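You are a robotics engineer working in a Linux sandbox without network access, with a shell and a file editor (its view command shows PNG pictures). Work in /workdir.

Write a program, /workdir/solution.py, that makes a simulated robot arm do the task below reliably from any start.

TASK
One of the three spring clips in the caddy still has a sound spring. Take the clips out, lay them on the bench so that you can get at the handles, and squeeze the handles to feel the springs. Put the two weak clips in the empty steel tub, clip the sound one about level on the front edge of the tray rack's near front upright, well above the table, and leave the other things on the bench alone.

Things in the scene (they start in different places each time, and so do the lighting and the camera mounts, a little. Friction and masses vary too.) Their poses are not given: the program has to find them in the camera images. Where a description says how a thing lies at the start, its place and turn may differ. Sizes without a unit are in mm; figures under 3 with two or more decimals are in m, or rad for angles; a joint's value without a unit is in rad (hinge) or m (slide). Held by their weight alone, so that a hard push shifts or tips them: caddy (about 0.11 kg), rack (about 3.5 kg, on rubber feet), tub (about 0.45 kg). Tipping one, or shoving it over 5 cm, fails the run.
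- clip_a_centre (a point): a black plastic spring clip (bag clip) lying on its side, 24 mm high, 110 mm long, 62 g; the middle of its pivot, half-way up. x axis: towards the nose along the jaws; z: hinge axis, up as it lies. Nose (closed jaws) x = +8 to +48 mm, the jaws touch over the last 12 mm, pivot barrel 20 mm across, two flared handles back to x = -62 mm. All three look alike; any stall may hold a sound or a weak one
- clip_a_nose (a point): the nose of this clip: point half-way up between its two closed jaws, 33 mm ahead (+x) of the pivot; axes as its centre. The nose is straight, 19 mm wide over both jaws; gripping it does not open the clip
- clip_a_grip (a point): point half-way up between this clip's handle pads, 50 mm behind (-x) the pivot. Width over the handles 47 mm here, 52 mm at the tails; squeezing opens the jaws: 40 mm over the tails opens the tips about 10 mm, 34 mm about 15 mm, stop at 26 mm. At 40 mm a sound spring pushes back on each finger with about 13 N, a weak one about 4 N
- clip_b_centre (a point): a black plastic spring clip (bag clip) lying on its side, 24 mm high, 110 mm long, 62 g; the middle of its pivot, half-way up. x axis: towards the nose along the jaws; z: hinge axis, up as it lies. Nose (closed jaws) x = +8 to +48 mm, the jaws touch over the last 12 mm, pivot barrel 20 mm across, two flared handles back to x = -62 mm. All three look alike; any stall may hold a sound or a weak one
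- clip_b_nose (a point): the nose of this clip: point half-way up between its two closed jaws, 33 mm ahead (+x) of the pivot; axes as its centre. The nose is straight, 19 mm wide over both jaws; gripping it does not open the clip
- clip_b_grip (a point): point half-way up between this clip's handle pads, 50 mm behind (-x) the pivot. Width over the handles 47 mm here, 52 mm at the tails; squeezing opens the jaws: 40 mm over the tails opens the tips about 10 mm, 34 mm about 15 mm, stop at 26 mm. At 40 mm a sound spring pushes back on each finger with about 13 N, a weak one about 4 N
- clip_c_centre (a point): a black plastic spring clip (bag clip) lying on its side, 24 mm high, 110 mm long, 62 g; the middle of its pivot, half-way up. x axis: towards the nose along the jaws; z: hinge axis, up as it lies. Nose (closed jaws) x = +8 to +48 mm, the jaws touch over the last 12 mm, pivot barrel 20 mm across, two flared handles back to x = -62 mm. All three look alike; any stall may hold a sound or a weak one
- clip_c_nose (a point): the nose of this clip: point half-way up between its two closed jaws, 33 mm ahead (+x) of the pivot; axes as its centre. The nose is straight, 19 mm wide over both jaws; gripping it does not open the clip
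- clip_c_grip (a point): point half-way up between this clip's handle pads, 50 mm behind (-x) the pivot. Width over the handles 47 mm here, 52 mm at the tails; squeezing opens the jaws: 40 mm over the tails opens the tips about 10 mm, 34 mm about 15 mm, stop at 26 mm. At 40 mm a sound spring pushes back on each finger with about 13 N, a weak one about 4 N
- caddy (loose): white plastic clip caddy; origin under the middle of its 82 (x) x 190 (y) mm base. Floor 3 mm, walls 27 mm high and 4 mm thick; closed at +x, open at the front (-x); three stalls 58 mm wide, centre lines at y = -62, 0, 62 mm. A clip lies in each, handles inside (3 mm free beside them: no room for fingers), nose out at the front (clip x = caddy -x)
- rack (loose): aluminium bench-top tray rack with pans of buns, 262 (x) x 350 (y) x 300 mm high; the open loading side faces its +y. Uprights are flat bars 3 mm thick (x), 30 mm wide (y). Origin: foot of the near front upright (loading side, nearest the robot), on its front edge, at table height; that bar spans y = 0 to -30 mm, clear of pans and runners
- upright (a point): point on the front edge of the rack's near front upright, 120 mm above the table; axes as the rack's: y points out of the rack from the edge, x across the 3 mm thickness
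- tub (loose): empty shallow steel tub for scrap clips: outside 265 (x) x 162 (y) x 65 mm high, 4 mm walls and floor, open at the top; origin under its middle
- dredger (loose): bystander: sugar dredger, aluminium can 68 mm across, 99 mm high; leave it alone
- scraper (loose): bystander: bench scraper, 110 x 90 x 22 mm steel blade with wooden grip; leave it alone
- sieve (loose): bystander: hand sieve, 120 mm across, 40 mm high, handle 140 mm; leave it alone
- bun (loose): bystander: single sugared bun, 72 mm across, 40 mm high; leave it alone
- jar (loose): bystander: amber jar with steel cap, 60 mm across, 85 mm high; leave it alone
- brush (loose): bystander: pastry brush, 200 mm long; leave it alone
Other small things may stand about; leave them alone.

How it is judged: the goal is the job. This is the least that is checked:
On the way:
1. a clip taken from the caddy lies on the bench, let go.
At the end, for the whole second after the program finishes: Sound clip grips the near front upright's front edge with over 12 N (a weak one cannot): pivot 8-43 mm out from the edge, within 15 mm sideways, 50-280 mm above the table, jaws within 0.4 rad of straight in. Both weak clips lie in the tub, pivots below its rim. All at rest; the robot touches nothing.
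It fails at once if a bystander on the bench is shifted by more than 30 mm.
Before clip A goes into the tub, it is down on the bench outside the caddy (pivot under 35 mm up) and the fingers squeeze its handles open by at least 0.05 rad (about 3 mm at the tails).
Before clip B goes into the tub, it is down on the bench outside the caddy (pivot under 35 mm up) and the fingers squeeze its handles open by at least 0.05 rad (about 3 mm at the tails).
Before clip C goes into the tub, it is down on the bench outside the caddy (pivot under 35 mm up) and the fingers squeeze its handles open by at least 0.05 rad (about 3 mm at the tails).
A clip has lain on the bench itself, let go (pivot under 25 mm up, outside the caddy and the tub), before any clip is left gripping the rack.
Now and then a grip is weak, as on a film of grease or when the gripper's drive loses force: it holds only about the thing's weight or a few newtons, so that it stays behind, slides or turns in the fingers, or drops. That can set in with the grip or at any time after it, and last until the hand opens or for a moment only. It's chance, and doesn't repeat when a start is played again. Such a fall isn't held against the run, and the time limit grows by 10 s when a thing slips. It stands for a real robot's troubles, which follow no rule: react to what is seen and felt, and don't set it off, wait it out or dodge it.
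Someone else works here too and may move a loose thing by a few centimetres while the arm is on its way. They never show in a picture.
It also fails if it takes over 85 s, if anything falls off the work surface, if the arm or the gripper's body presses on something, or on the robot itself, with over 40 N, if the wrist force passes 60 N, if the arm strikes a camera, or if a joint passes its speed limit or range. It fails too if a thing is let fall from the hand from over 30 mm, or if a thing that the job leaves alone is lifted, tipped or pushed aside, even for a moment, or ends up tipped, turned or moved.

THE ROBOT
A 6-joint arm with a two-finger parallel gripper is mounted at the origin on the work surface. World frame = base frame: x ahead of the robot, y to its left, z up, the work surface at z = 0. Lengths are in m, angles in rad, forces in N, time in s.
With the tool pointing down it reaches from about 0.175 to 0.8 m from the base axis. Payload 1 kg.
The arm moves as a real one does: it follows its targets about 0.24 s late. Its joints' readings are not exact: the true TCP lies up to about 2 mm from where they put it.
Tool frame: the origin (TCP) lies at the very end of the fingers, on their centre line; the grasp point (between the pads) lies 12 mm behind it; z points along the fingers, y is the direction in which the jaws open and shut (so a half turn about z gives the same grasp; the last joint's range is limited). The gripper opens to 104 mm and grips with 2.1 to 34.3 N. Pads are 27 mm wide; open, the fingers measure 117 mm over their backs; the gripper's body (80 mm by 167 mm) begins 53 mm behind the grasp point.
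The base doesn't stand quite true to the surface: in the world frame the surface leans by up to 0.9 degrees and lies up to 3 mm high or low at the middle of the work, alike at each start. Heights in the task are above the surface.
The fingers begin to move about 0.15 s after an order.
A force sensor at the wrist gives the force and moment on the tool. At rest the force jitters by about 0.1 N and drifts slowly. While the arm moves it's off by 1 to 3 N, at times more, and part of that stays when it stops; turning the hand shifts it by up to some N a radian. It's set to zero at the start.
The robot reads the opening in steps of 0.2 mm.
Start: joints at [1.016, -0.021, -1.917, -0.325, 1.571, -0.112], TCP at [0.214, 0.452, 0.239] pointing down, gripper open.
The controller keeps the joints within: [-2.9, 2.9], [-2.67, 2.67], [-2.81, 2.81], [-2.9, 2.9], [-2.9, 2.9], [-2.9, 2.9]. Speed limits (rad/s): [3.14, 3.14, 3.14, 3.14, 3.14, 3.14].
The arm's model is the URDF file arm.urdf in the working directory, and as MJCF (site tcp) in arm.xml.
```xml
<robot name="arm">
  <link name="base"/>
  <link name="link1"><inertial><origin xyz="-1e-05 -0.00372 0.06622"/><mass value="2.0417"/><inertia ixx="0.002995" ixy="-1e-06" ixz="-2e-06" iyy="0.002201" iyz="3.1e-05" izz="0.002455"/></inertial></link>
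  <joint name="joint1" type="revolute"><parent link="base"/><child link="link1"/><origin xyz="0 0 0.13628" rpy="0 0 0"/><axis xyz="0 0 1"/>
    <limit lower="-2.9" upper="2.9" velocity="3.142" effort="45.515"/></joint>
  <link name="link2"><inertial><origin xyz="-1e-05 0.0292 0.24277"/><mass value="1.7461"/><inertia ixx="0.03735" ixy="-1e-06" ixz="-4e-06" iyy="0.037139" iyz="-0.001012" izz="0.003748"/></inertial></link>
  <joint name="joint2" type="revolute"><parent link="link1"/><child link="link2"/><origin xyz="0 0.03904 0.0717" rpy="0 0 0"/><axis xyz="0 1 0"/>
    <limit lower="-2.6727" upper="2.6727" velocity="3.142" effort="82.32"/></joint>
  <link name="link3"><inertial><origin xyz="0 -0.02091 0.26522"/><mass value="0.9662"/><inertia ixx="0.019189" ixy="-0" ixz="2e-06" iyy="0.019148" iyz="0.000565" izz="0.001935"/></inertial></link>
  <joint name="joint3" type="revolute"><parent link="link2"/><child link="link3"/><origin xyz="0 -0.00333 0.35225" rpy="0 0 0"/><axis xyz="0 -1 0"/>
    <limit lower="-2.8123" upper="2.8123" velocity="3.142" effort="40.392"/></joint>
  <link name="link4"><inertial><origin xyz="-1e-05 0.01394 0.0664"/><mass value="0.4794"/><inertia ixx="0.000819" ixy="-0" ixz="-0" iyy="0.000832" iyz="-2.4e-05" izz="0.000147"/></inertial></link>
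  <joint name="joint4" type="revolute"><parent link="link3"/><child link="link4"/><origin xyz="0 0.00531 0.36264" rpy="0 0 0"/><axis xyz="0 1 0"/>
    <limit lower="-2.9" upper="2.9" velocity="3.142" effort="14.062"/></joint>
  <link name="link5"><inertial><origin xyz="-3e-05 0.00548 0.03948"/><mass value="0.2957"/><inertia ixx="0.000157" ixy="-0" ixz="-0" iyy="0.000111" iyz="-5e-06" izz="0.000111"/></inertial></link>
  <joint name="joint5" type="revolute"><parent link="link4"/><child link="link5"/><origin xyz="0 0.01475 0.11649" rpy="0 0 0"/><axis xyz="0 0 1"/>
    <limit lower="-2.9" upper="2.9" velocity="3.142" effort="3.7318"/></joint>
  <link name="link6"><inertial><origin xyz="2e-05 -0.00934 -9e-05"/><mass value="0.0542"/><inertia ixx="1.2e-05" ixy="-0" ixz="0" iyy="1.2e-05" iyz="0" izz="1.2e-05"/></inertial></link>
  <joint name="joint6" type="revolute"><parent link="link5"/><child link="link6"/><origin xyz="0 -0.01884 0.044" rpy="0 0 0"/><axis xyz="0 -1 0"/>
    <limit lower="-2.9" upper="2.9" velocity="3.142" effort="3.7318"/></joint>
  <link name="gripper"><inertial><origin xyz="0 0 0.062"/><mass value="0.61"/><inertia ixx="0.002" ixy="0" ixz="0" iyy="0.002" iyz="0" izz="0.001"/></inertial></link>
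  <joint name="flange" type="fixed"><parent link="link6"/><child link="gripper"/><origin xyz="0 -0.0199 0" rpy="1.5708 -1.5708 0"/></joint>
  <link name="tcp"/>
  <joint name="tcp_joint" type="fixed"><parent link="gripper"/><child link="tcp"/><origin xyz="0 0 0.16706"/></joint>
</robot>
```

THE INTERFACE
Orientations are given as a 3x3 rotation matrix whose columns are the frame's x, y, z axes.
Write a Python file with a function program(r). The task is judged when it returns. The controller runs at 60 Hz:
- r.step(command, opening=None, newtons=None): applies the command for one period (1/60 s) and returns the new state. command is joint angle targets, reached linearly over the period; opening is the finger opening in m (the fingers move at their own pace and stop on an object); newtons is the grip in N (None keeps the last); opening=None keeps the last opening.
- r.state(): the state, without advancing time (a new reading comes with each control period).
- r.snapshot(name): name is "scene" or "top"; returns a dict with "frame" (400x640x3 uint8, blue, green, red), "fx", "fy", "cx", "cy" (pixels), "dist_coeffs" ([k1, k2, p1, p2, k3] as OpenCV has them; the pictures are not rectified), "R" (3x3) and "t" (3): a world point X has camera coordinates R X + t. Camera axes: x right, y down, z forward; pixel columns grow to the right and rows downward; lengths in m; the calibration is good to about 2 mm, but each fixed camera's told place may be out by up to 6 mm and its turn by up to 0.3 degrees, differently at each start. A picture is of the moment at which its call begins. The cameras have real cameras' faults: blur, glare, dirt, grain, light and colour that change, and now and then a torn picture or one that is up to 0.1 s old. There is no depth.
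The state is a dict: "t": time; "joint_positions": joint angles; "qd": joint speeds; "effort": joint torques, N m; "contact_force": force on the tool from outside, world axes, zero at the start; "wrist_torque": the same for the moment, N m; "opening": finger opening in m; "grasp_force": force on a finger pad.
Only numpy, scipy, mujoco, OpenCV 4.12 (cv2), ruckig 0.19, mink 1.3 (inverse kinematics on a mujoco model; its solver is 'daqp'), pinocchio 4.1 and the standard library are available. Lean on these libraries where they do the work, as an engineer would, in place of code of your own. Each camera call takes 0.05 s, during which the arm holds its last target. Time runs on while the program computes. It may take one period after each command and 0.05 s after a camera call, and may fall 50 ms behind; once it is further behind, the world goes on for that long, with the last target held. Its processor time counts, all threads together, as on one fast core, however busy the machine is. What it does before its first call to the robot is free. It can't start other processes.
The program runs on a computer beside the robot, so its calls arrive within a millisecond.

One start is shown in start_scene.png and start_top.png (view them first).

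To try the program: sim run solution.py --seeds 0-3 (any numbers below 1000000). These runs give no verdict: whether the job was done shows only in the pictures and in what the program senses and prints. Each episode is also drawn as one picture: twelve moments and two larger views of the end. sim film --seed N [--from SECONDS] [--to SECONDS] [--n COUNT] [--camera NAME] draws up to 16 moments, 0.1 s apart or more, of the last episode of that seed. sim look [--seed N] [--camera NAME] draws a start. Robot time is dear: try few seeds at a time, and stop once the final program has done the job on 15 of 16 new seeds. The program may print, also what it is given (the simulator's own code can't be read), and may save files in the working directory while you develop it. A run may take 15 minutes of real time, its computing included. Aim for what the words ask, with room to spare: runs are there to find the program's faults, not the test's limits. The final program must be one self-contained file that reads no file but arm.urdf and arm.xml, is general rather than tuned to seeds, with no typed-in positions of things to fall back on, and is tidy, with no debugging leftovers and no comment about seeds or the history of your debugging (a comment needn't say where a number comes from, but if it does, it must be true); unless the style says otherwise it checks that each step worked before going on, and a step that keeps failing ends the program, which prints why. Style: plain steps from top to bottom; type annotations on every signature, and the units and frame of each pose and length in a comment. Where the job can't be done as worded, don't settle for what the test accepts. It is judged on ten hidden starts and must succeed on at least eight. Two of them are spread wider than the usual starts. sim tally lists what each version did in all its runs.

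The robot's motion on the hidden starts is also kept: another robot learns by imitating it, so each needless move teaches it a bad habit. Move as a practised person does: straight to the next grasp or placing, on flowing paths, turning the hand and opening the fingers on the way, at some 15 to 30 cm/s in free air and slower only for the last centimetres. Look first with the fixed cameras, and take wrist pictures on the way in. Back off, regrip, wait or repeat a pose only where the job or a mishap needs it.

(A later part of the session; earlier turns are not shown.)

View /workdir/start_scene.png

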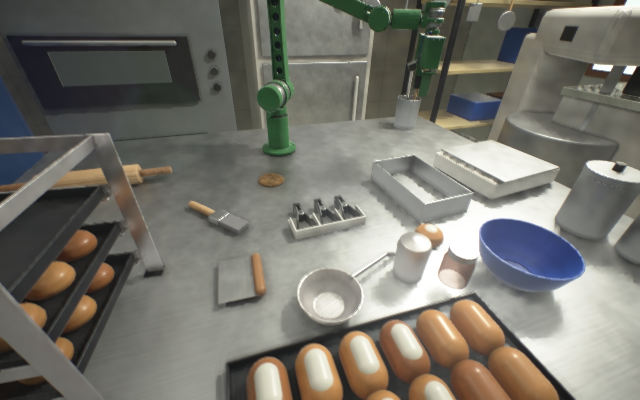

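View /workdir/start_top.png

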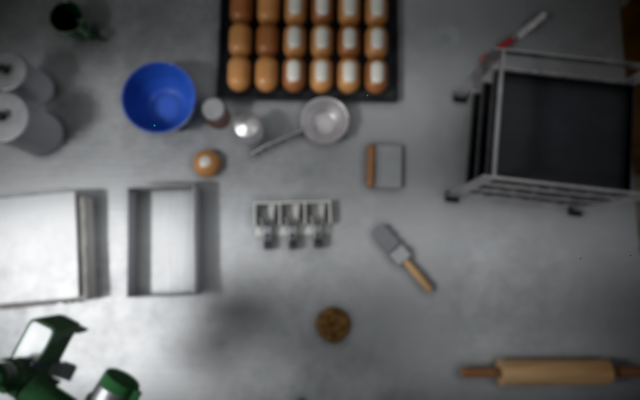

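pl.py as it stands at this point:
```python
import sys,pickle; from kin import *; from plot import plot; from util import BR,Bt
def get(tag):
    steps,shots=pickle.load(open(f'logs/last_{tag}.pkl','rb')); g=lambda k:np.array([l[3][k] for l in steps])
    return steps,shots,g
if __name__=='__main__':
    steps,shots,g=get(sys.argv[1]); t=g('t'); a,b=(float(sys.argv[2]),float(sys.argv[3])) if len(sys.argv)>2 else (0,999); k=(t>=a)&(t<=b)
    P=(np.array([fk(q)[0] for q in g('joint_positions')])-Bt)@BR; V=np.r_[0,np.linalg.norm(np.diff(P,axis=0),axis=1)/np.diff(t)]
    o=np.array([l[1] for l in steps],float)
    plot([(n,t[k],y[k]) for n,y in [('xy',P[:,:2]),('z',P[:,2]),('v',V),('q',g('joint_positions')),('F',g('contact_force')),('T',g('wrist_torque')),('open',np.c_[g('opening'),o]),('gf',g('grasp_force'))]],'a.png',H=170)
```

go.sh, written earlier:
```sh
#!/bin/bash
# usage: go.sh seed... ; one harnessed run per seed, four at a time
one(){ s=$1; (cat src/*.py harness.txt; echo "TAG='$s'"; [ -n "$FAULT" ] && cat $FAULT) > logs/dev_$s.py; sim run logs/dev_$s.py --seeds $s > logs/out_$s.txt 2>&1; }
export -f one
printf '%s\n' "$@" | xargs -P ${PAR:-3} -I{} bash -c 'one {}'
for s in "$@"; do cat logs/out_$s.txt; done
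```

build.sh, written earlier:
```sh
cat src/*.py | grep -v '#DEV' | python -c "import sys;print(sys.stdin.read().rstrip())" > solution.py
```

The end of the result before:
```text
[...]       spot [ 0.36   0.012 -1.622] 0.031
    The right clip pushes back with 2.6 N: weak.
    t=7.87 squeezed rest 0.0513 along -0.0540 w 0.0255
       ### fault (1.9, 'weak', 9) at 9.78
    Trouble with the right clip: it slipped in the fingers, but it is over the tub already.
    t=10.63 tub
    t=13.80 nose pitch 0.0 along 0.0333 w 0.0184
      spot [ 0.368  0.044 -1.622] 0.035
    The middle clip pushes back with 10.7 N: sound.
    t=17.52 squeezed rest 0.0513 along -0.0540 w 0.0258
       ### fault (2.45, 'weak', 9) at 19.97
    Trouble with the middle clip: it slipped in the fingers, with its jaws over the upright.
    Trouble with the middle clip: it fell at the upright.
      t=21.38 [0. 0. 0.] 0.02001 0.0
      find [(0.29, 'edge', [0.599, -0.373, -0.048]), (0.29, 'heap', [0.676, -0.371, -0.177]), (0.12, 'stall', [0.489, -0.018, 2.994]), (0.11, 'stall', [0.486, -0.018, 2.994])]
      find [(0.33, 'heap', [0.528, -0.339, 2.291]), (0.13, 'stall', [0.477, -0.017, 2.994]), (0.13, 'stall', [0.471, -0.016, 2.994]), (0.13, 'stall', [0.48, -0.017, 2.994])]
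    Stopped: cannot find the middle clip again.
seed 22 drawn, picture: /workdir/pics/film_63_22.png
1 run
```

```bash
cd /workdir && sim film --seed 22 --from 19.8 --to 20.9 --n 12; python - <<'E'
from pl import *
steps,shots,g=get('22'); t=g('t')
for i in np.where((t>19.9)&(t<20.5))[0]: s=steps[i]; print(round(t[i],2),round(s[1],3),s[2],round(s[3]['opening'],4),round(s[3]['grasp_force'],1),fk(s[3]['joint_positions'])[0].round(4))
E
ls -t pics | head -1
```

View /workdir/pics/part_5_22.png

```text
picture: /workdir/pics/part_5_22.png
19.92 0.02 32.0 0.0258 32.0 [ 0.5041 -0.2271  0.1264]
19.93 0.02 32.0 0.0258 32.0 [ 0.5042 -0.2278  0.1264]
19.95 0.02 32.0 0.0258 32.0 [ 0.5042 -0.2285  0.1264]
19.97 0.02 32.0 0.0258 32.0 [ 0.5042 -0.2291  0.1264]
19.98 0.02 2.1 0.0561 0.9 [ 0.504  -0.2303  0.1265]
20.0 0.074 2.1 0.0883 0.0 [ 0.5039 -0.2313  0.1266]
20.02 0.074 2.1 0.1033 0.0 [ 0.5042 -0.2317  0.1267]
20.03 0.074 2.1 0.0945 0.0 [ 0.5045 -0.2321  0.1268]
20.05 0.074 2.1 0.0849 0.0 [ 0.5046 -0.2325  0.1269]
20.07 0.074 2.1 0.0752 0.0 [ 0.5045 -0.233   0.1269]
20.08 0.074 2.1 0.0658 0.0 [ 0.5044 -0.2334  0.127 ]
20.1 0.074 2.1 0.0561 0.0 [ 0.5042 -0.2336  0.1269]
20.12 0.074 2.1 0.0474 6.1 [ 0.5043 -0.2334  0.1269]
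20.13 0.074 2.1 0.0478 2.2 [ 0.5043 -0.2334  0.1268]
20.15 0.074 2.1 0.0488 0.0 [ 0.5043 -0.2333  0.1269]
20.17 0.074 2.1 0.0511 0.0 [ 0.5045 -0.2331  0.1269]
20.18 0.074 2.1 0.0541 0.0 [ 0.5047 -0.2328  0.127 ]
20.2 0.074 2.1 0.0575 0.0 [ 0.5047 -0.2327  0.1269]
20.22 0.074 2.1 0.0614 0.0 [ 0.5046 -0.2327  0.1268]
20.23 0.074 2.1 0.0651 0.0 [ 0.5047 -0.2326  0.1269]
20.25 0.074 2.1 0.0676 0.0 [ 0.5048 -0.2324  0.1269]
20.27 0.074 2.1 0.0695 0.0 [ 0.5049 -0.2323  0.1269]
20.28 0.074 2.1 0.0708 0.0 [ 0.5048 -0.2322  0.1269]
20.3 0.074 2.1 0.0718 0.0 [ 0.5048 -0.2321  0.1268]
20.32 0.074 2.1 0.0725 0.0 [ 0.5047 -0.2319  0.1266]
20.33 0.074 2.1 0.0729 0.0 [ 0.5047 -0.2318  0.1265]
20.35 0.074 2.1 0.0731 0.0 [ 0.5046 -0.2317  0.1264]
20.37 0.074 2.1 0.0734 0.0 [ 0.5045 -0.2315  0.1263]
20.38 0.074 2.1 0.0736 0.0 [ 0.5045 -0.2314  0.1261]
20.4 0.074 2.1 0.0738 0.0 [ 0.5044 -0.2313  0.1261]
20.42 0.074 2.1 0.0738 0.0 [ 0.5044 -0.2312  0.126 ]
20.43 0.074 2.1 0.0738 0.0 [ 0.5043 -0.2311  0.126 ]
20.45 0.072 32.0 0.0738 0.0 [ 0.5043 -0.231   0.126 ]
20.47 0.071 32.0 0.0738 0.0 [ 0.5043 -0.231   0.126 ]
20.48 0.069 32.0 0.0741 0.0 [ 0.5043 -0.2309  0.126 ]
part_5_22.png
```

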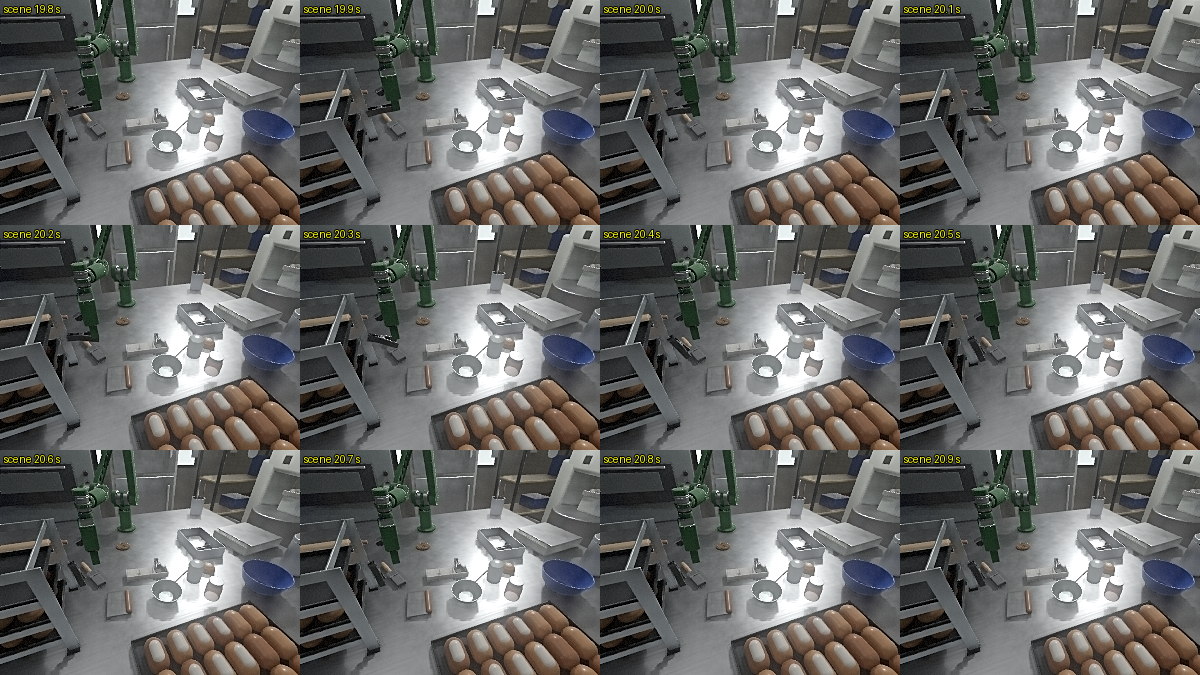

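```bash
cd /workdir && echo "FAULTS={4:(2.74,'weak',9)}" > faults/22; FAULT=1 PAR=4 ./go.sh 22 | grep -v -e calib -e 'spot [ctr]' -e 'search tub'; sh build.sh;  awk 'length>120{print FILENAME":"FNR": "length}' solution.py; python -m pyflakes solution.py
```

```text
seed 22: ran (35.78 s, 0.28 s of it while the program computed)
  peaks (forces smoothed over 0.04 s; joint_speed as a share of its limit): {'wrist_N': 2.07, 'joint_speed': 0.65}
  printed:
    survey 0.6833 [([0.513, -0.021, -0.148], [0.71, 0.49]), ([0.382, 0.348, -0.104], [0.26, 0.55]), ([0.506, -0.323, 0.03], [0.62, 0.45])]
      t=4.10 track tub [ 2.6 -2.1 -3. ] q 0.37/0.41
    t=4.18 nose pitch 0.0 along 0.0361 w 0.0182
      spot [ 0.36   0.012 -1.622] 0.031
    The right clip pushes back with 2.6 N: weak.
    t=7.92 squeezed rest 0.0513 along -0.0540 w 0.0255
    t=10.60 tub
    t=13.77 nose pitch 0.0 along 0.0333 w 0.0184
      spot [ 0.368  0.044 -1.622] 0.035
    The middle clip pushes back with 10.7 N: sound.
    t=17.48 squeezed rest 0.0513 along -0.0540 w 0.0258
       ### fault (2.74, 'weak', 9) at 20.22
    Trouble with the middle clip: it slipped in the fingers, with its jaws over the upright.
      t=21.37 route 0.05 0.09 0.09 room 0.013
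    t=23.12 rack
      jaws 0.0501 0.0
      t=25.87 suspect caddy [-0.  -0.   0.1] q 0.24/0.37
      t=26.12 search caddy [-0.3  0.2 -1.7] q 0.35->0.35/0.54
      t=26.88 search caddy [0.7 0.2 4.7] q 0.33->0.33/0.54
    t=26.97 nose pitch 0.0 along 0.0334 w 0.0184
      spot [ 0.408  0.108 -1.622] 0.032
      t=30.58 search caddy [-0.2 -0.6 -1. ] q 0.36->0.36/0.54
    The left clip pushes back with 2.6 N: weak.
    t=30.67 squeezed rest 0.0513 along -0.0540 w 0.0253
      t=30.67 route 0.02 0 0 room 0.033
      t=31.95 droop -0.2 0.30 vs 0.29
    t=33.18 tub
    Done: the sound clip is on the upright and the weak ones are in the tub.
seed 22 drawn, picture: /workdir/pics/film_64_22.png
1 run
```

```bash
cd /workdir && cat > val.sh <<'E'
printf '%s\n' "$@" | xargs -P 4 -I{} bash -c 'sim run solution.py --seeds {} > logs/val_{}.txt 2>&1'
for s in "$@"; do cat logs/val_$s.txt; done
python - "$@" <<'P'
import sys,re,cv2,numpy as np
ims=[]
for s in sys.argv[1:]:
    im=cv2.imread(re.findall(r'picture: (\S+)',open(f'logs/val_{s}.txt').read())[0])[675:].copy(); cv2.putText(im,s,(5,45),0,1,(0,255,255),2); ims.append(im)
cv2.imwrite('a.png',np.vstack(ims))
P
E
bash val.sh 100 101 102 103
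```

View /workdir/a.png

```text
seed 100: ran (32.68 s, 0.23 s of it while the program computed)
  peaks (forces smoothed over 0.04 s; joint_speed as a share of its limit): {'wrist_N': 1.73, 'joint_speed': 0.68}
  printed:
    The right clip pushes back with 2.6 N: weak.
    The middle clip pushes back with 10.7 N: sound.
    The left clip pushes back with 2.6 N: weak.
    Done: the sound clip is on the upright and the weak ones are in the tub.
seed 100 drawn, picture: /workdir/pics/film_67_100.png
1 run
seed 101: ran (33.25 s, 0.47 s of it while the program computed)
  peaks (forces smoothed over 0.04 s; joint_speed as a share of its limit): {'wrist_N': 1.62, 'joint_speed': 0.66}
  printed:
    The right clip pushes back with 10.7 N: sound.
    The middle clip pushes back with 2.6 N: weak.
    The left clip pushes back with 2.6 N: weak.
    Done: the sound clip is on the upright and the weak ones are in the tub.
seed 101 drawn, picture: /workdir/pics/film_65_101.png
1 run
seed 102: ran (32.7 s, 0.23 s of it while the program computed)
  peaks (forces smoothed over 0.04 s; joint_speed as a share of its limit): {'wrist_N': 2.45, 'joint_speed': 0.67}; upsets: ['rack was moved 26 mm at 18.5 s']
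  printed:
    The right clip pushes back with 2.6 N: weak.
    The middle clip pushes back with 10.7 N: sound.
    The left clip pushes back with 2.6 N: weak.
    Done: the sound clip is on the upright and the weak ones are in the tub.
seed 102 drawn, picture: /workdir/pics/film_66_102.png
1 run
seed 103: ran (32.97 s, 0.41 s of it while the program computed)
  peaks (forces smoothed over 0.04 s; joint_speed as a share of its limit): {'wrist_N': 1.54, 'joint_speed': 0.71}; upsets: ['rack was moved 18 mm at 3.5 s']
  printed:
    The right clip pushes back with 10.7 N: sound.
    The middle clip pushes back with 2.6 N: weak.
    The left clip pushes back with 2.6 N: weak.
    Done: the sound clip is on the upright and the weak ones are in the tub.
seed 103 drawn, picture: /workdir/pics/film_68_103.png
1 run
```

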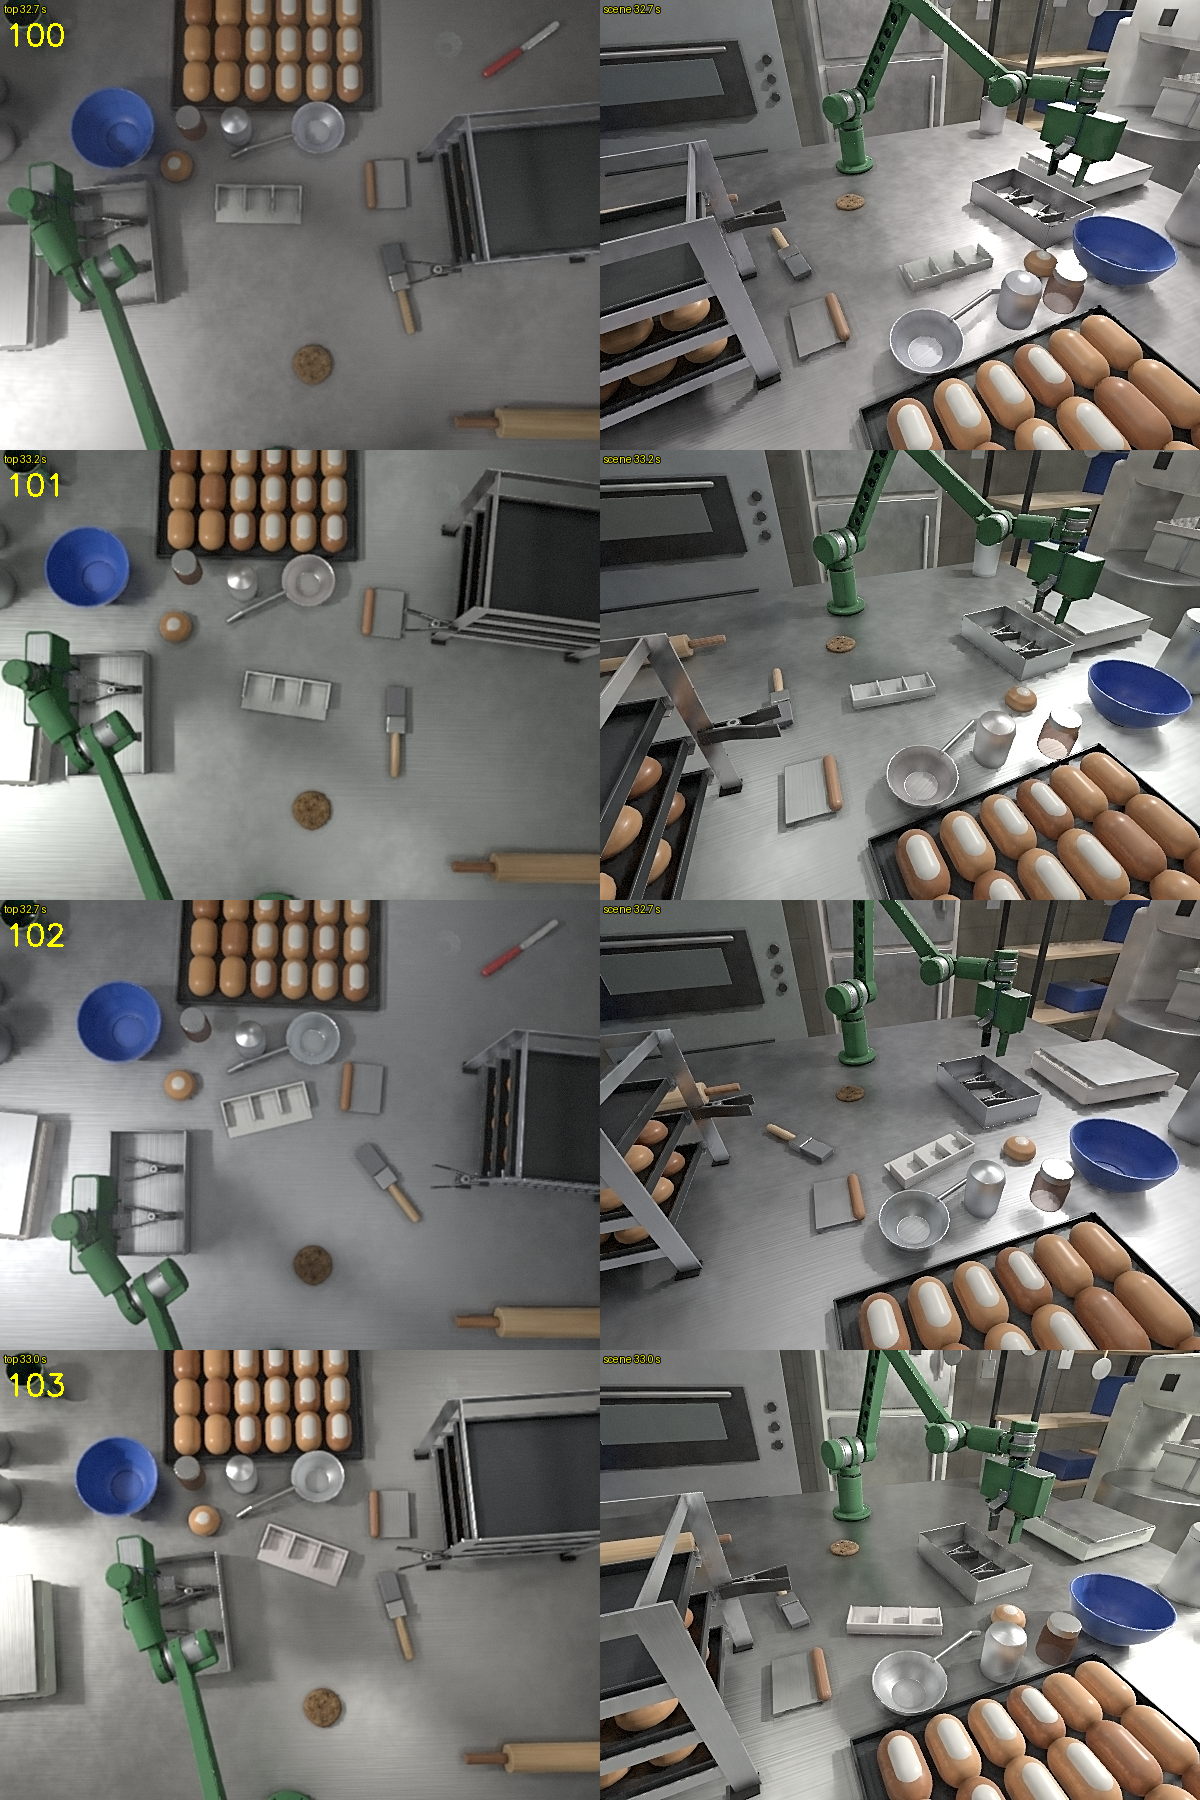

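```bash
cd /workdir && bash val.sh 104 105 106 107
```

View /workdir/a.png

```text
seed 104: ran (32.57 s, 0.29 s of it while the program computed)
  peaks (forces smoothed over 0.04 s; joint_speed as a share of its limit): {'wrist_N': 1.67, 'joint_speed': 0.66}
  printed:
    The right clip pushes back with 2.6 N: weak.
    The middle clip pushes back with 10.7 N: sound.
    The left clip pushes back with 2.6 N: weak.
    Done: the sound clip is on the upright and the weak ones are in the tub.
seed 104 drawn, picture: /workdir/pics/film_72_104.png
1 run
seed 105: ran (33.22 s, 0.32 s of it while the program computed)
  peaks (forces smoothed over 0.04 s; joint_speed as a share of its limit): {'wrist_N': 2.28, 'joint_speed': 0.72}; upsets: ['rack was moved 29 mm at 27.5 s']
  printed:
    The right clip pushes back with 2.6 N: weak.
    The middle clip pushes back with 2.6 N: weak.
    The left clip pushes back with 10.7 N: sound.
    Done: the sound clip is on the upright and the weak ones are in the tub.
seed 105 drawn, picture: /workdir/pics/film_71_105.png
1 run
seed 106: ran (32.75 s, 0.23 s of it while the program computed)
  peaks (forces smoothed over 0.04 s; joint_speed as a share of its limit): {'wrist_N': 1.67, 'joint_speed': 0.62}
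  printed:
    The right clip pushes back with 2.6 N: weak.
    The middle clip pushes back with 10.7 N: sound.
    The left clip pushes back with 2.6 N: weak.
    Done: the sound clip is on the upright and the weak ones are in the tub.
seed 106 drawn, picture: /workdir/pics/film_70_106.png
1 run
seed 107: ran (32.36 s, 0.31 s of it while the program computed)
  peaks (forces smoothed over 0.04 s; joint_speed as a share of its limit): {'wrist_N': 1.8, 'joint_speed': 0.62}
  printed:
    The right clip pushes back with 2.6 N: weak.
    The middle clip pushes back with 10.7 N: sound.
    The left clip pushes back with 2.6 N: weak.
    Done: the sound clip is on the upright and the weak ones are in the tub.
seed 107 drawn, picture: /workdir/pics/film_69_107.png
1 run
```

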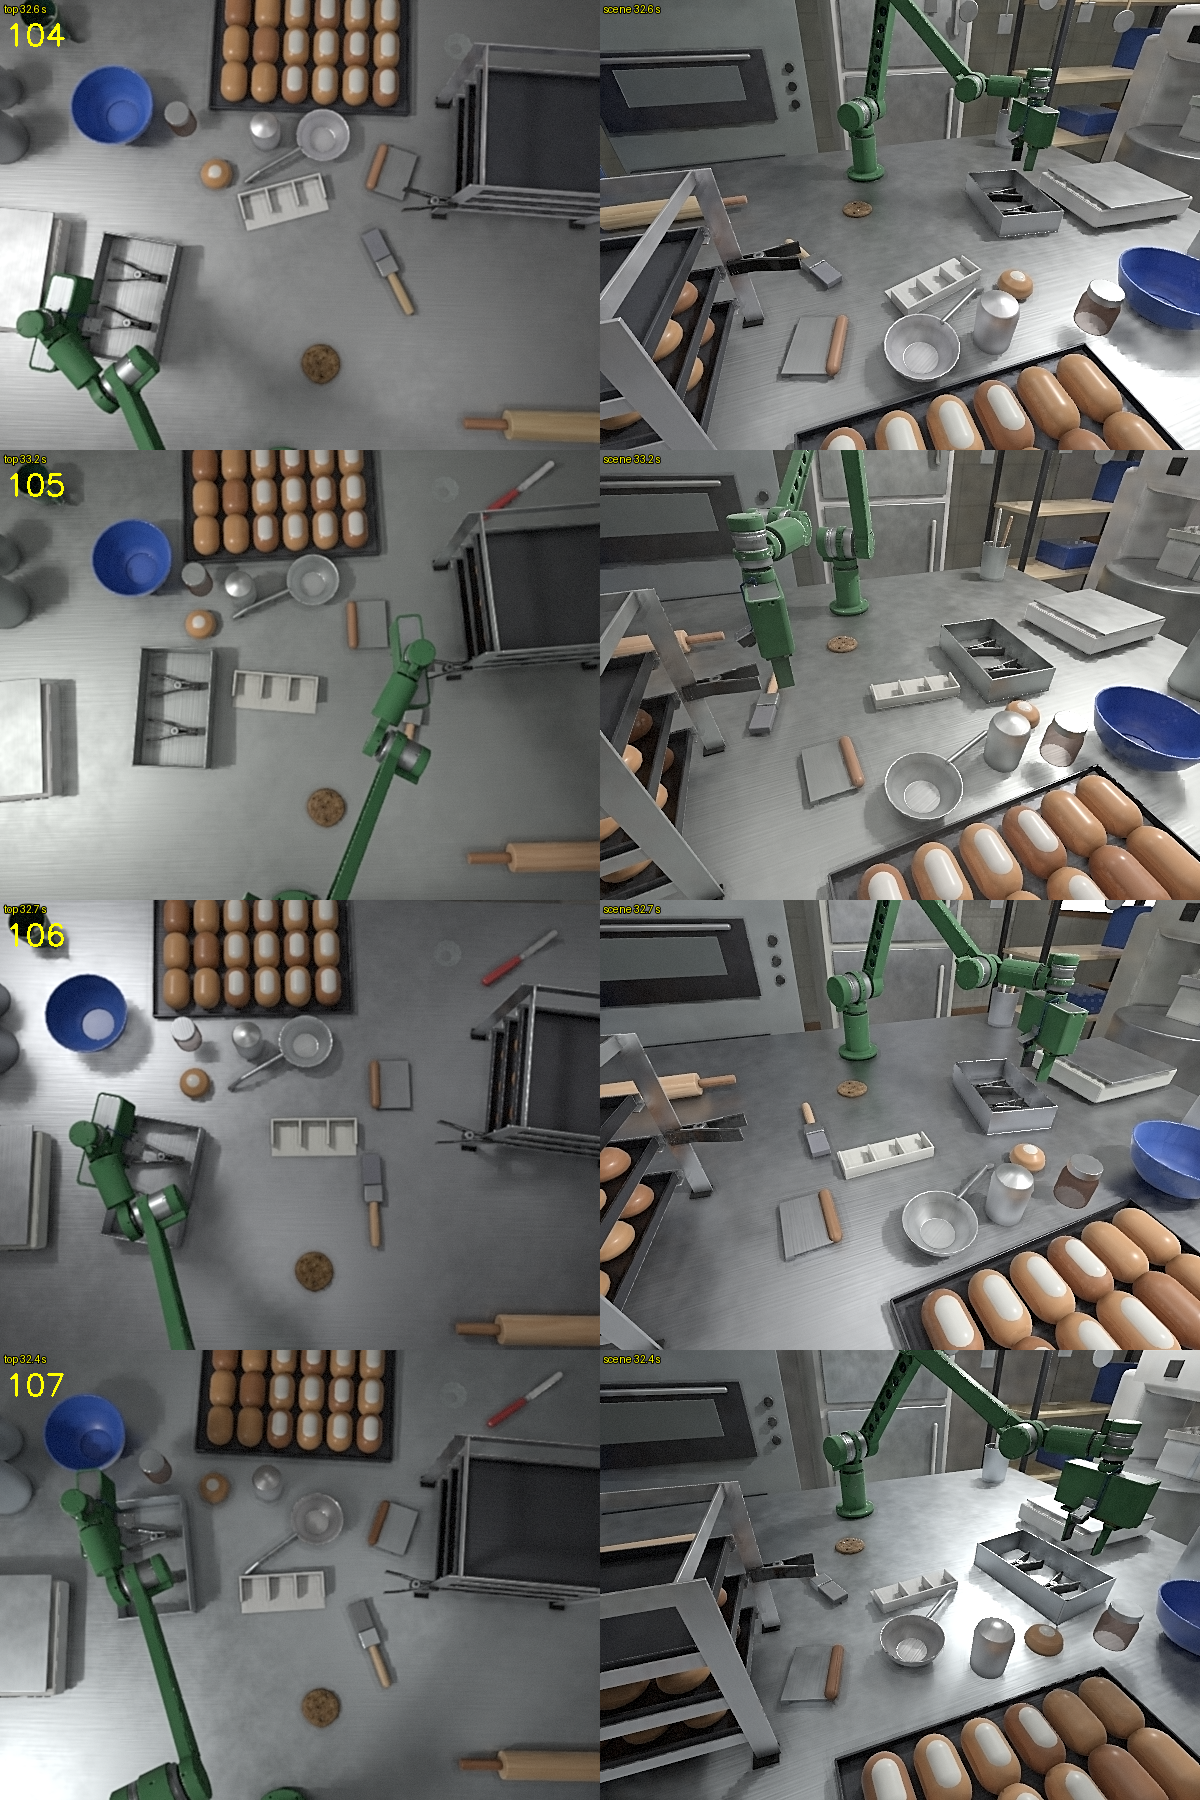

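```bash
cd /workdir && bash val.sh 108 109 110 111
```

View /workdir/a.png

```text
seed 108: ran (32.97 s, 0.31 s of it while the program computed)
  peaks (forces smoothed over 0.04 s; joint_speed as a share of its limit): {'wrist_N': 1.71, 'joint_speed': 0.6}; upsets: ['rack was moved 27 mm at 9.5 s']
  printed:
    The right clip pushes back with 10.7 N: sound.
    The middle clip pushes back with 2.6 N: weak.
    The left clip pushes back with 2.6 N: weak.
    Done: the sound clip is on the upright and the weak ones are in the tub.
seed 108 drawn, picture: /workdir/pics/film_76_108.png
1 run
seed 109: ran (32.2 s, 0.47 s of it while the program computed)
  peaks (forces smoothed over 0.04 s; joint_speed as a share of its limit): {'wrist_N': 1.64, 'joint_speed': 0.7}
  printed:
    The right clip pushes back with 10.7 N: sound.
    The middle clip pushes back with 2.6 N: weak.
    The left clip pushes back with 2.6 N: weak.
    Done: the sound clip is on the upright and the weak ones are in the tub.
seed 109 drawn, picture: /workdir/pics/film_73_109.png
1 run
seed 110: ran (32.41 s, 0.44 s of it while the program computed)
  peaks (forces smoothed over 0.04 s; joint_speed as a share of its limit): {'wrist_N': 1.6, 'joint_speed': 0.7}
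  printed:
    The right clip pushes back with 2.6 N: weak.
    The middle clip pushes back with 10.7 N: sound.
    The left clip pushes back with 2.6 N: weak.
    Done: the sound clip is on the upright and the weak ones are in the tub.
seed 110 drawn, picture: /workdir/pics/film_74_110.png
1 run
seed 111: ran (33.78 s, 0.42 s of it while the program computed)
  peaks (forces smoothed over 0.04 s; joint_speed as a share of its limit): {'wrist_N': 1.68, 'joint_speed': 0.68}
  printed:
    The right clip pushes back with 2.6 N: weak.
    The middle clip pushes back with 2.6 N: weak.
    The left clip pushes back with 10.7 N: sound.
    Done: the sound clip is on the upright and the weak ones are in the tub.
seed 111 drawn, picture: /workdir/pics/film_75_111.png
1 run
```

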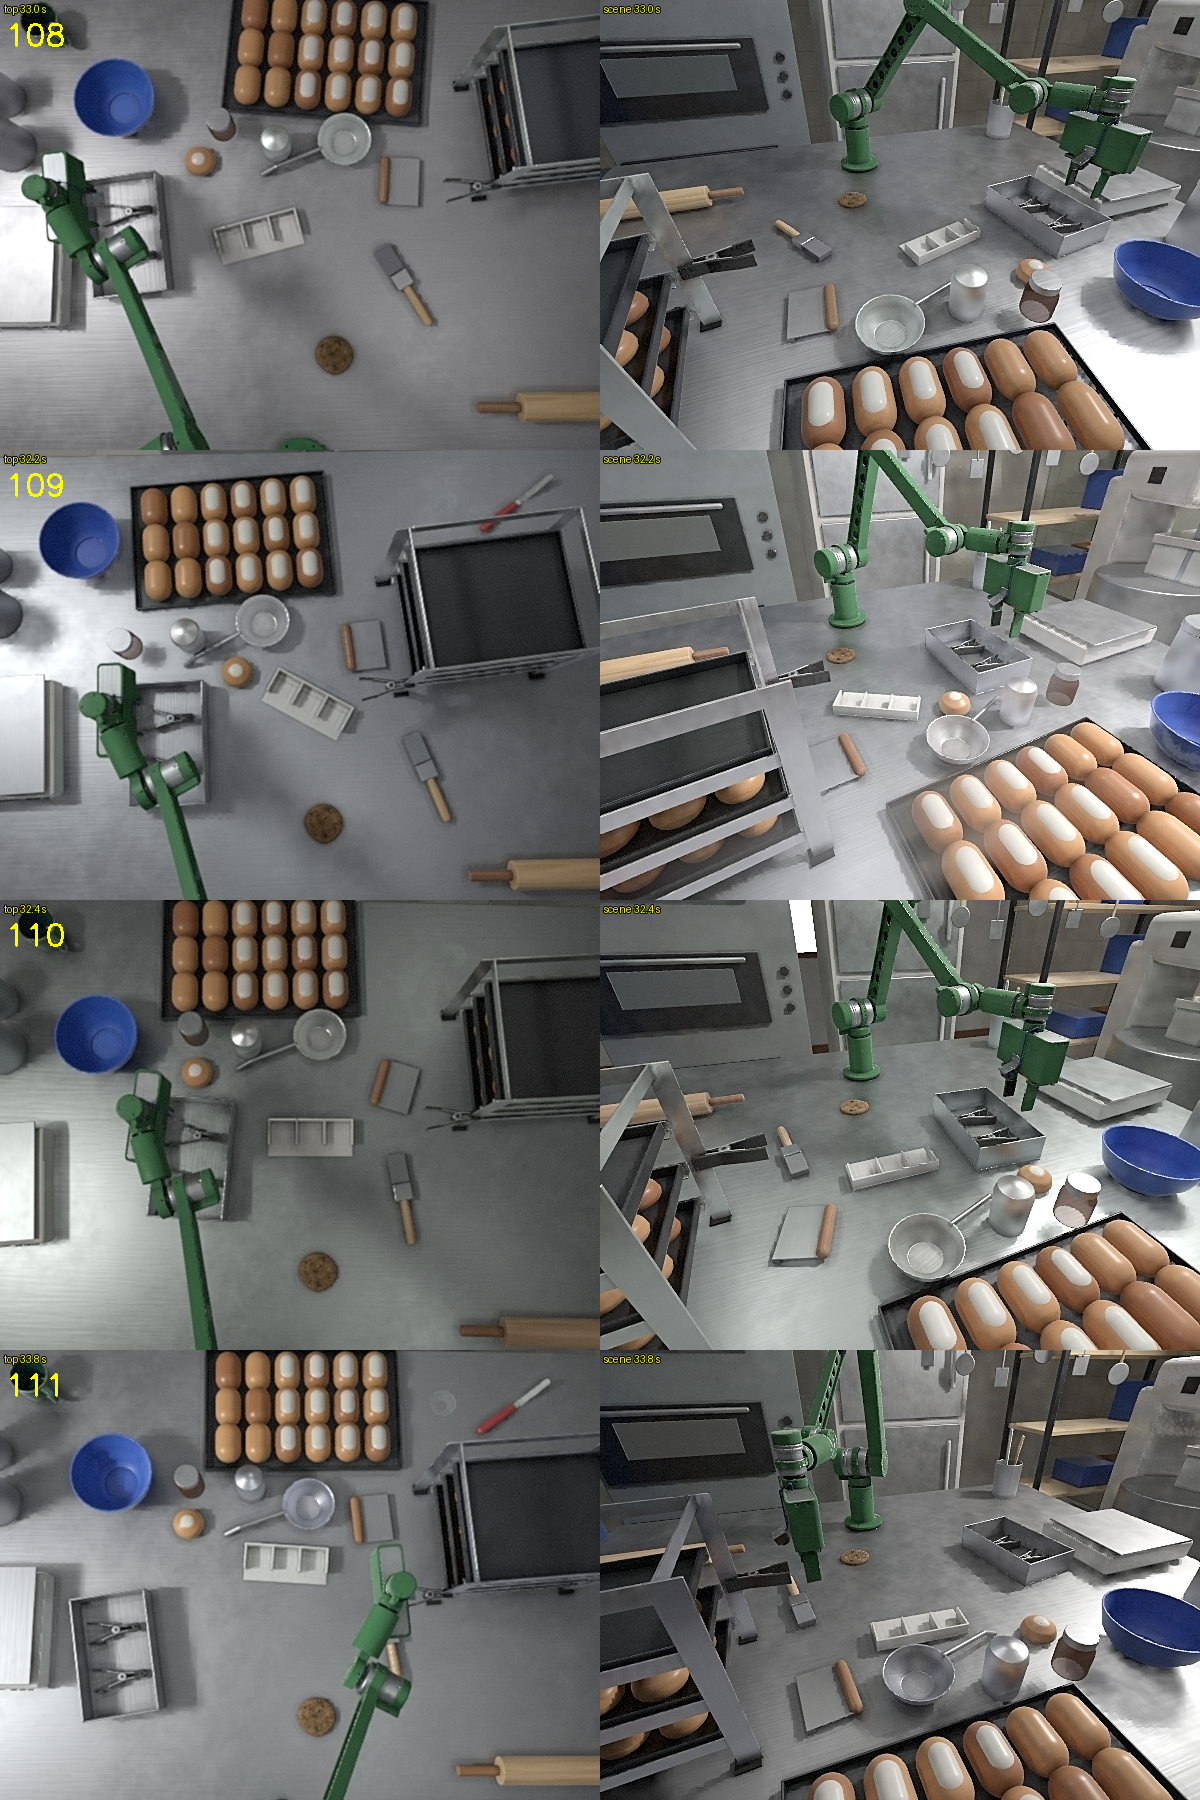

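```bash
cd /workdir && bash val.sh 112 113 114 115; sim tally | tail -22
```

View /workdir/a.png

```text
seed 112: ran (34.16 s, 0.62 s of it while the program computed)
  peaks (forces smoothed over 0.04 s; joint_speed as a share of its limit): {'wrist_N': 1.72, 'joint_speed': 0.69}
  printed:
    The right clip pushes back with 2.6 N: weak.
    The middle clip pushes back with 10.7 N: sound.
    The left clip pushes back with 2.6 N: weak.
    Done: the sound clip is on the upright and the weak ones are in the tub.
seed 112 drawn, picture: /workdir/pics/film_80_112.png
1 run
seed 113: ran (33.09 s, 0.41 s of it while the program computed)
  peaks (forces smoothed over 0.04 s; joint_speed as a share of its limit): {'wrist_N': 1.61, 'joint_speed': 0.69}
  printed:
    The right clip pushes back with 2.6 N: weak.
    The middle clip pushes back with 2.6 N: weak.
    The left clip pushes back with 10.7 N: sound.
    Done: the sound clip is on the upright and the weak ones are in the tub.
seed 113 drawn, picture: /workdir/pics/film_77_113.png
1 run
seed 114: ran (33.43 s, 0.43 s of it while the program computed)
  peaks (forces smoothed over 0.04 s; joint_speed as a share of its limit): {'wrist_N': 1.62, 'joint_speed': 0.62}
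  printed:
    The right clip pushes back with 2.6 N: weak.
    The middle clip pushes back with 2.6 N: weak.
    The left clip pushes back with 10.7 N: sound.
    Done: the sound clip is on the upright and the weak ones are in the tub.
seed 114 drawn, picture: /workdir/pics/film_78_114.png
1 run
seed 115: ran (33.27 s, 0.3 s of it while the program computed)
  peaks (forces smoothed over 0.04 s; joint_speed as a share of its limit): {'wrist_N': 1.62, 'joint_speed': 0.63}
  printed:
    The right clip pushes back with 2.6 N: weak.
    The middle clip pushes back with 2.6 N: weak.
    The left clip pushes back with 10.7 N: sound.
    Done: the sound clip is on the upright and the weak ones are in the tub.
seed 115 drawn, picture: /workdir/pics/film_79_115.png
1 run
versions 1-29: 53 runs
version 30, logs/dev_16.py: 1 runs, on seeds 16; peak wrist force 3 N, highest fall 61 mm, largest shift of a thing to be left alone 5 mm
version 31, logs/dev_15.py: 1 runs, on seeds 15; peak wrist force 13 N, highest fall 11 mm, largest shift of a thing to be left alone 0 mm
version 32, logs/dev_7.py: 1 runs, on seeds 7; peak wrist force 6 N, highest fall 6 mm, largest shift of a thing to be left alone 0 mm
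version 33, logs/dev_11.py: 1 runs, on seeds 11; peak wrist force 11 N, highest fall 10 mm, largest shift of a thing to be left alone 0 mm
version 34, logs/dev_15.py: 1 runs, on seeds 15; peak wrist force 13 N, highest fall 11 mm, largest shift of a thing to be left alone 0 mm
version 35, logs/dev_15.py: 1 runs, on seeds 15; peak wrist force 13 N, highest fall 11 mm, largest shift of a thing to be left alone 0 mm
version 36, logs/dev_11.py: 1 runs, on seeds 11; peak wrist force 12 N, highest fall 11 mm, largest shift of a thing to be left alone 0 mm
version 37, logs/dev_22.py: 1 runs, on seeds 22; peak wrist force 2 N, highest fall 4 mm, largest shift of a thing to be left alone 7 mm
version 38, logs/dev_7.py: 1 runs, on seeds 7; peak wrist force 2 N, highest fall 0 mm, largest shift of a thing to be left alone 0 mm
version 39, logs/dev_22.py: 1 runs, on seeds 22; peak wrist force 2 N, highest fall 2 mm, largest shift of a thing to be left alone 0 mm
version 40, logs/dev_22.py: 1 runs, on seeds 22; peak wrist force 2 N, highest fall 0 mm, largest shift of a thing to be left alone 0 mm
version 41, solution.py as it stands: 16 runs, on seeds 100-115; peak wrist force 2 N, highest fall 0 mm, largest shift of a thing to be left alone 0 mm
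```

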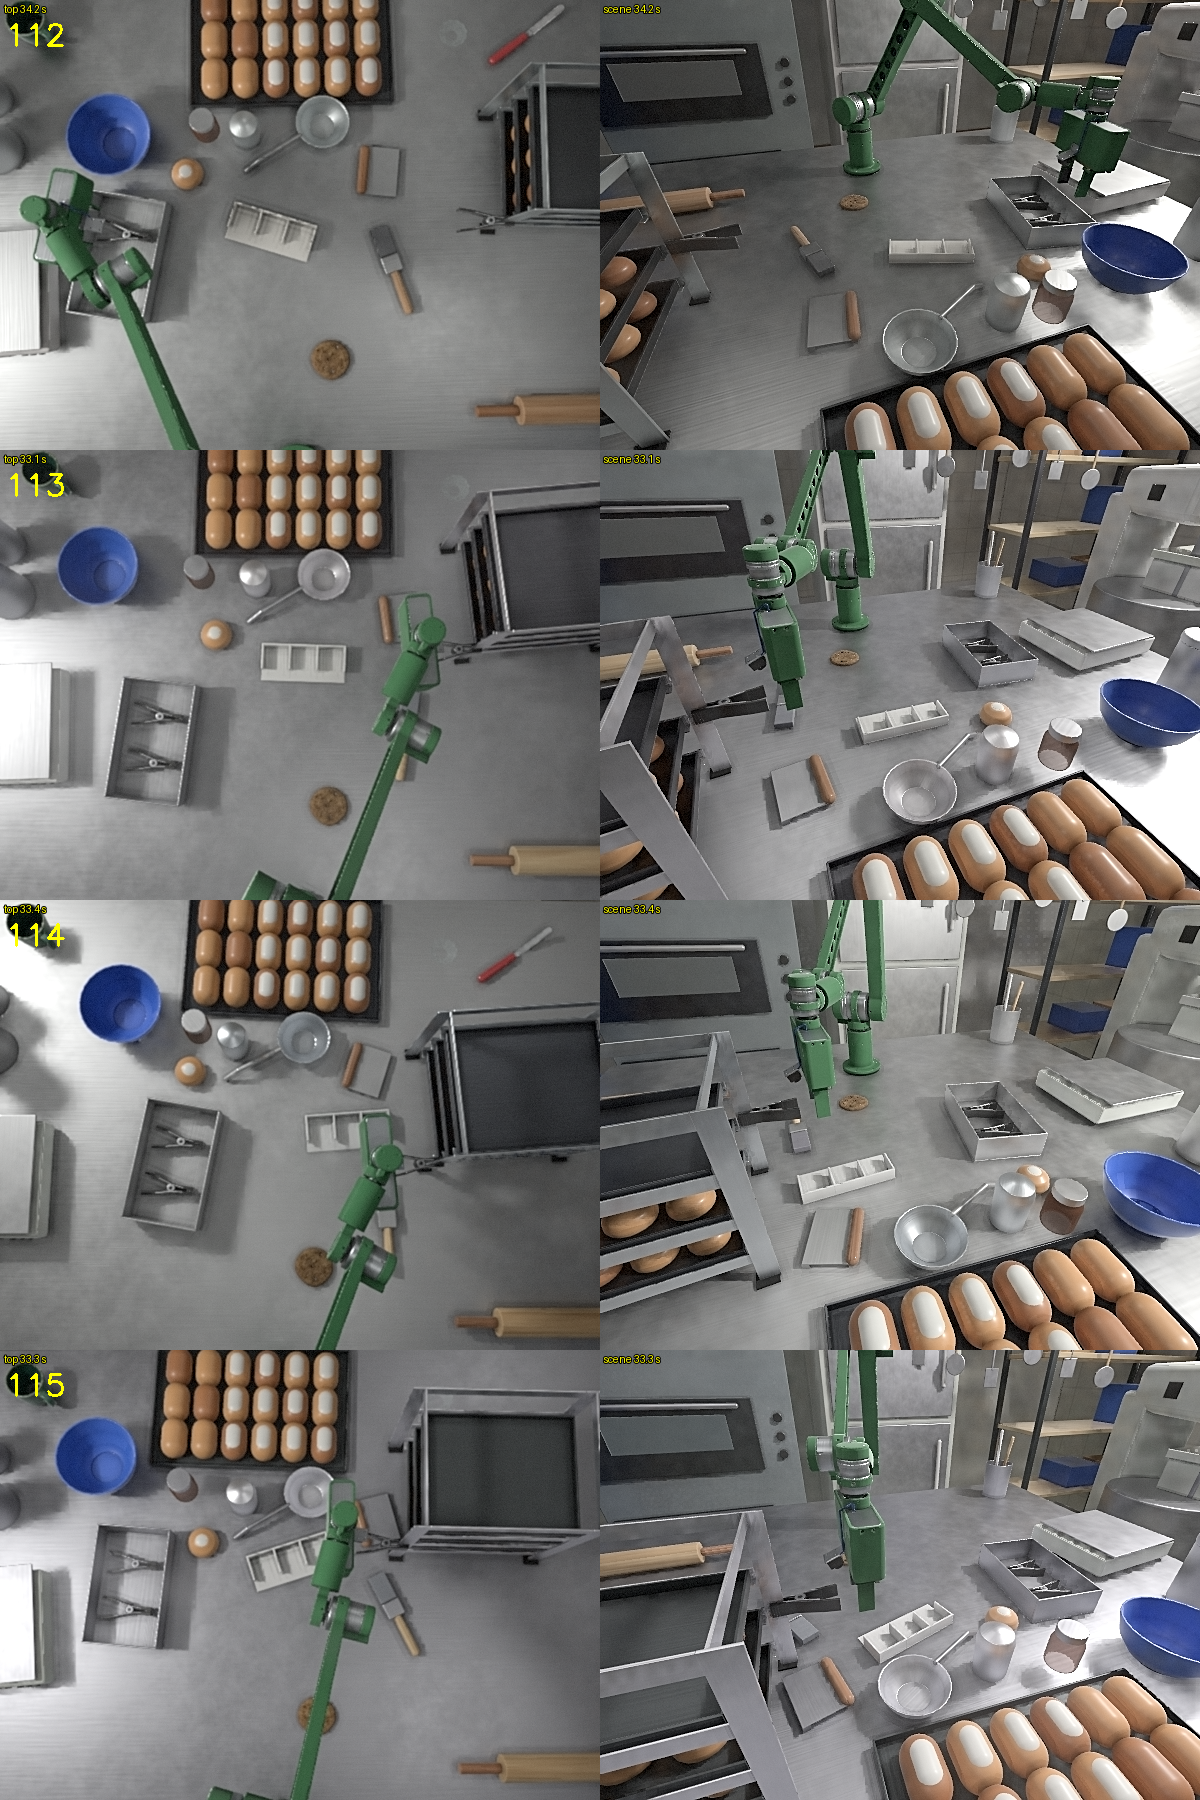

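```bash
cd /workdir && grep -n -i -E 'seed|DEV|debug|pickle|open\(|TODO' solution.py; grep -n 'print(' solution.py | cut -c1-130; grep -n 'from_xml\|^import\|^from' solution.py; wc -l solution.py
```

```text
1066:            print(f"The {clip.stall} clip pushes back with {np.median(felt):.1f} N: {verdict}.")
1095:            print(f"Trouble with the {clip.stall} clip: {mishap}, but it is over the tub already.")
1145:                print(f"Trouble with the {clip.stall} clip: {mishap}, with its jaws over the upright.")
1156:            print("The jaws have not closed on the upright." if home else "A jaw has met the upright's edge.")
1227:        print(f"The {clip.stall} clip was lost at the tub and is not on the bench, so it is taken to be in the tub.")
1328:                print(f"Trouble with the {clip.stall} clip: {mishap}.")
1352:        print("Done: the sound clip is on the upright and the weak ones are in the tub.")
1354:        print(f"Stopped: {failure}.")
9:from __future__ import annotations
11:import itertools
12:from collections import deque
13:from dataclasses import dataclass, field, replace
14:from functools import cached_property
15:from typing import Any, Callable, Iterator, Sequence
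17:import cv2
18:import mink
19:import mujoco
20:import numpy as np
21:from ruckig import InputParameter, Ruckig, Trajectory
22:from scipy.linalg import eigh
23:from scipy.ndimage import binary_opening, gaussian_filter1d
24:from scipy.spatial.transform import Rotation
428:        model = mujoco.MjModel.from_xml_path("arm.xml")
1355 solution.py
```

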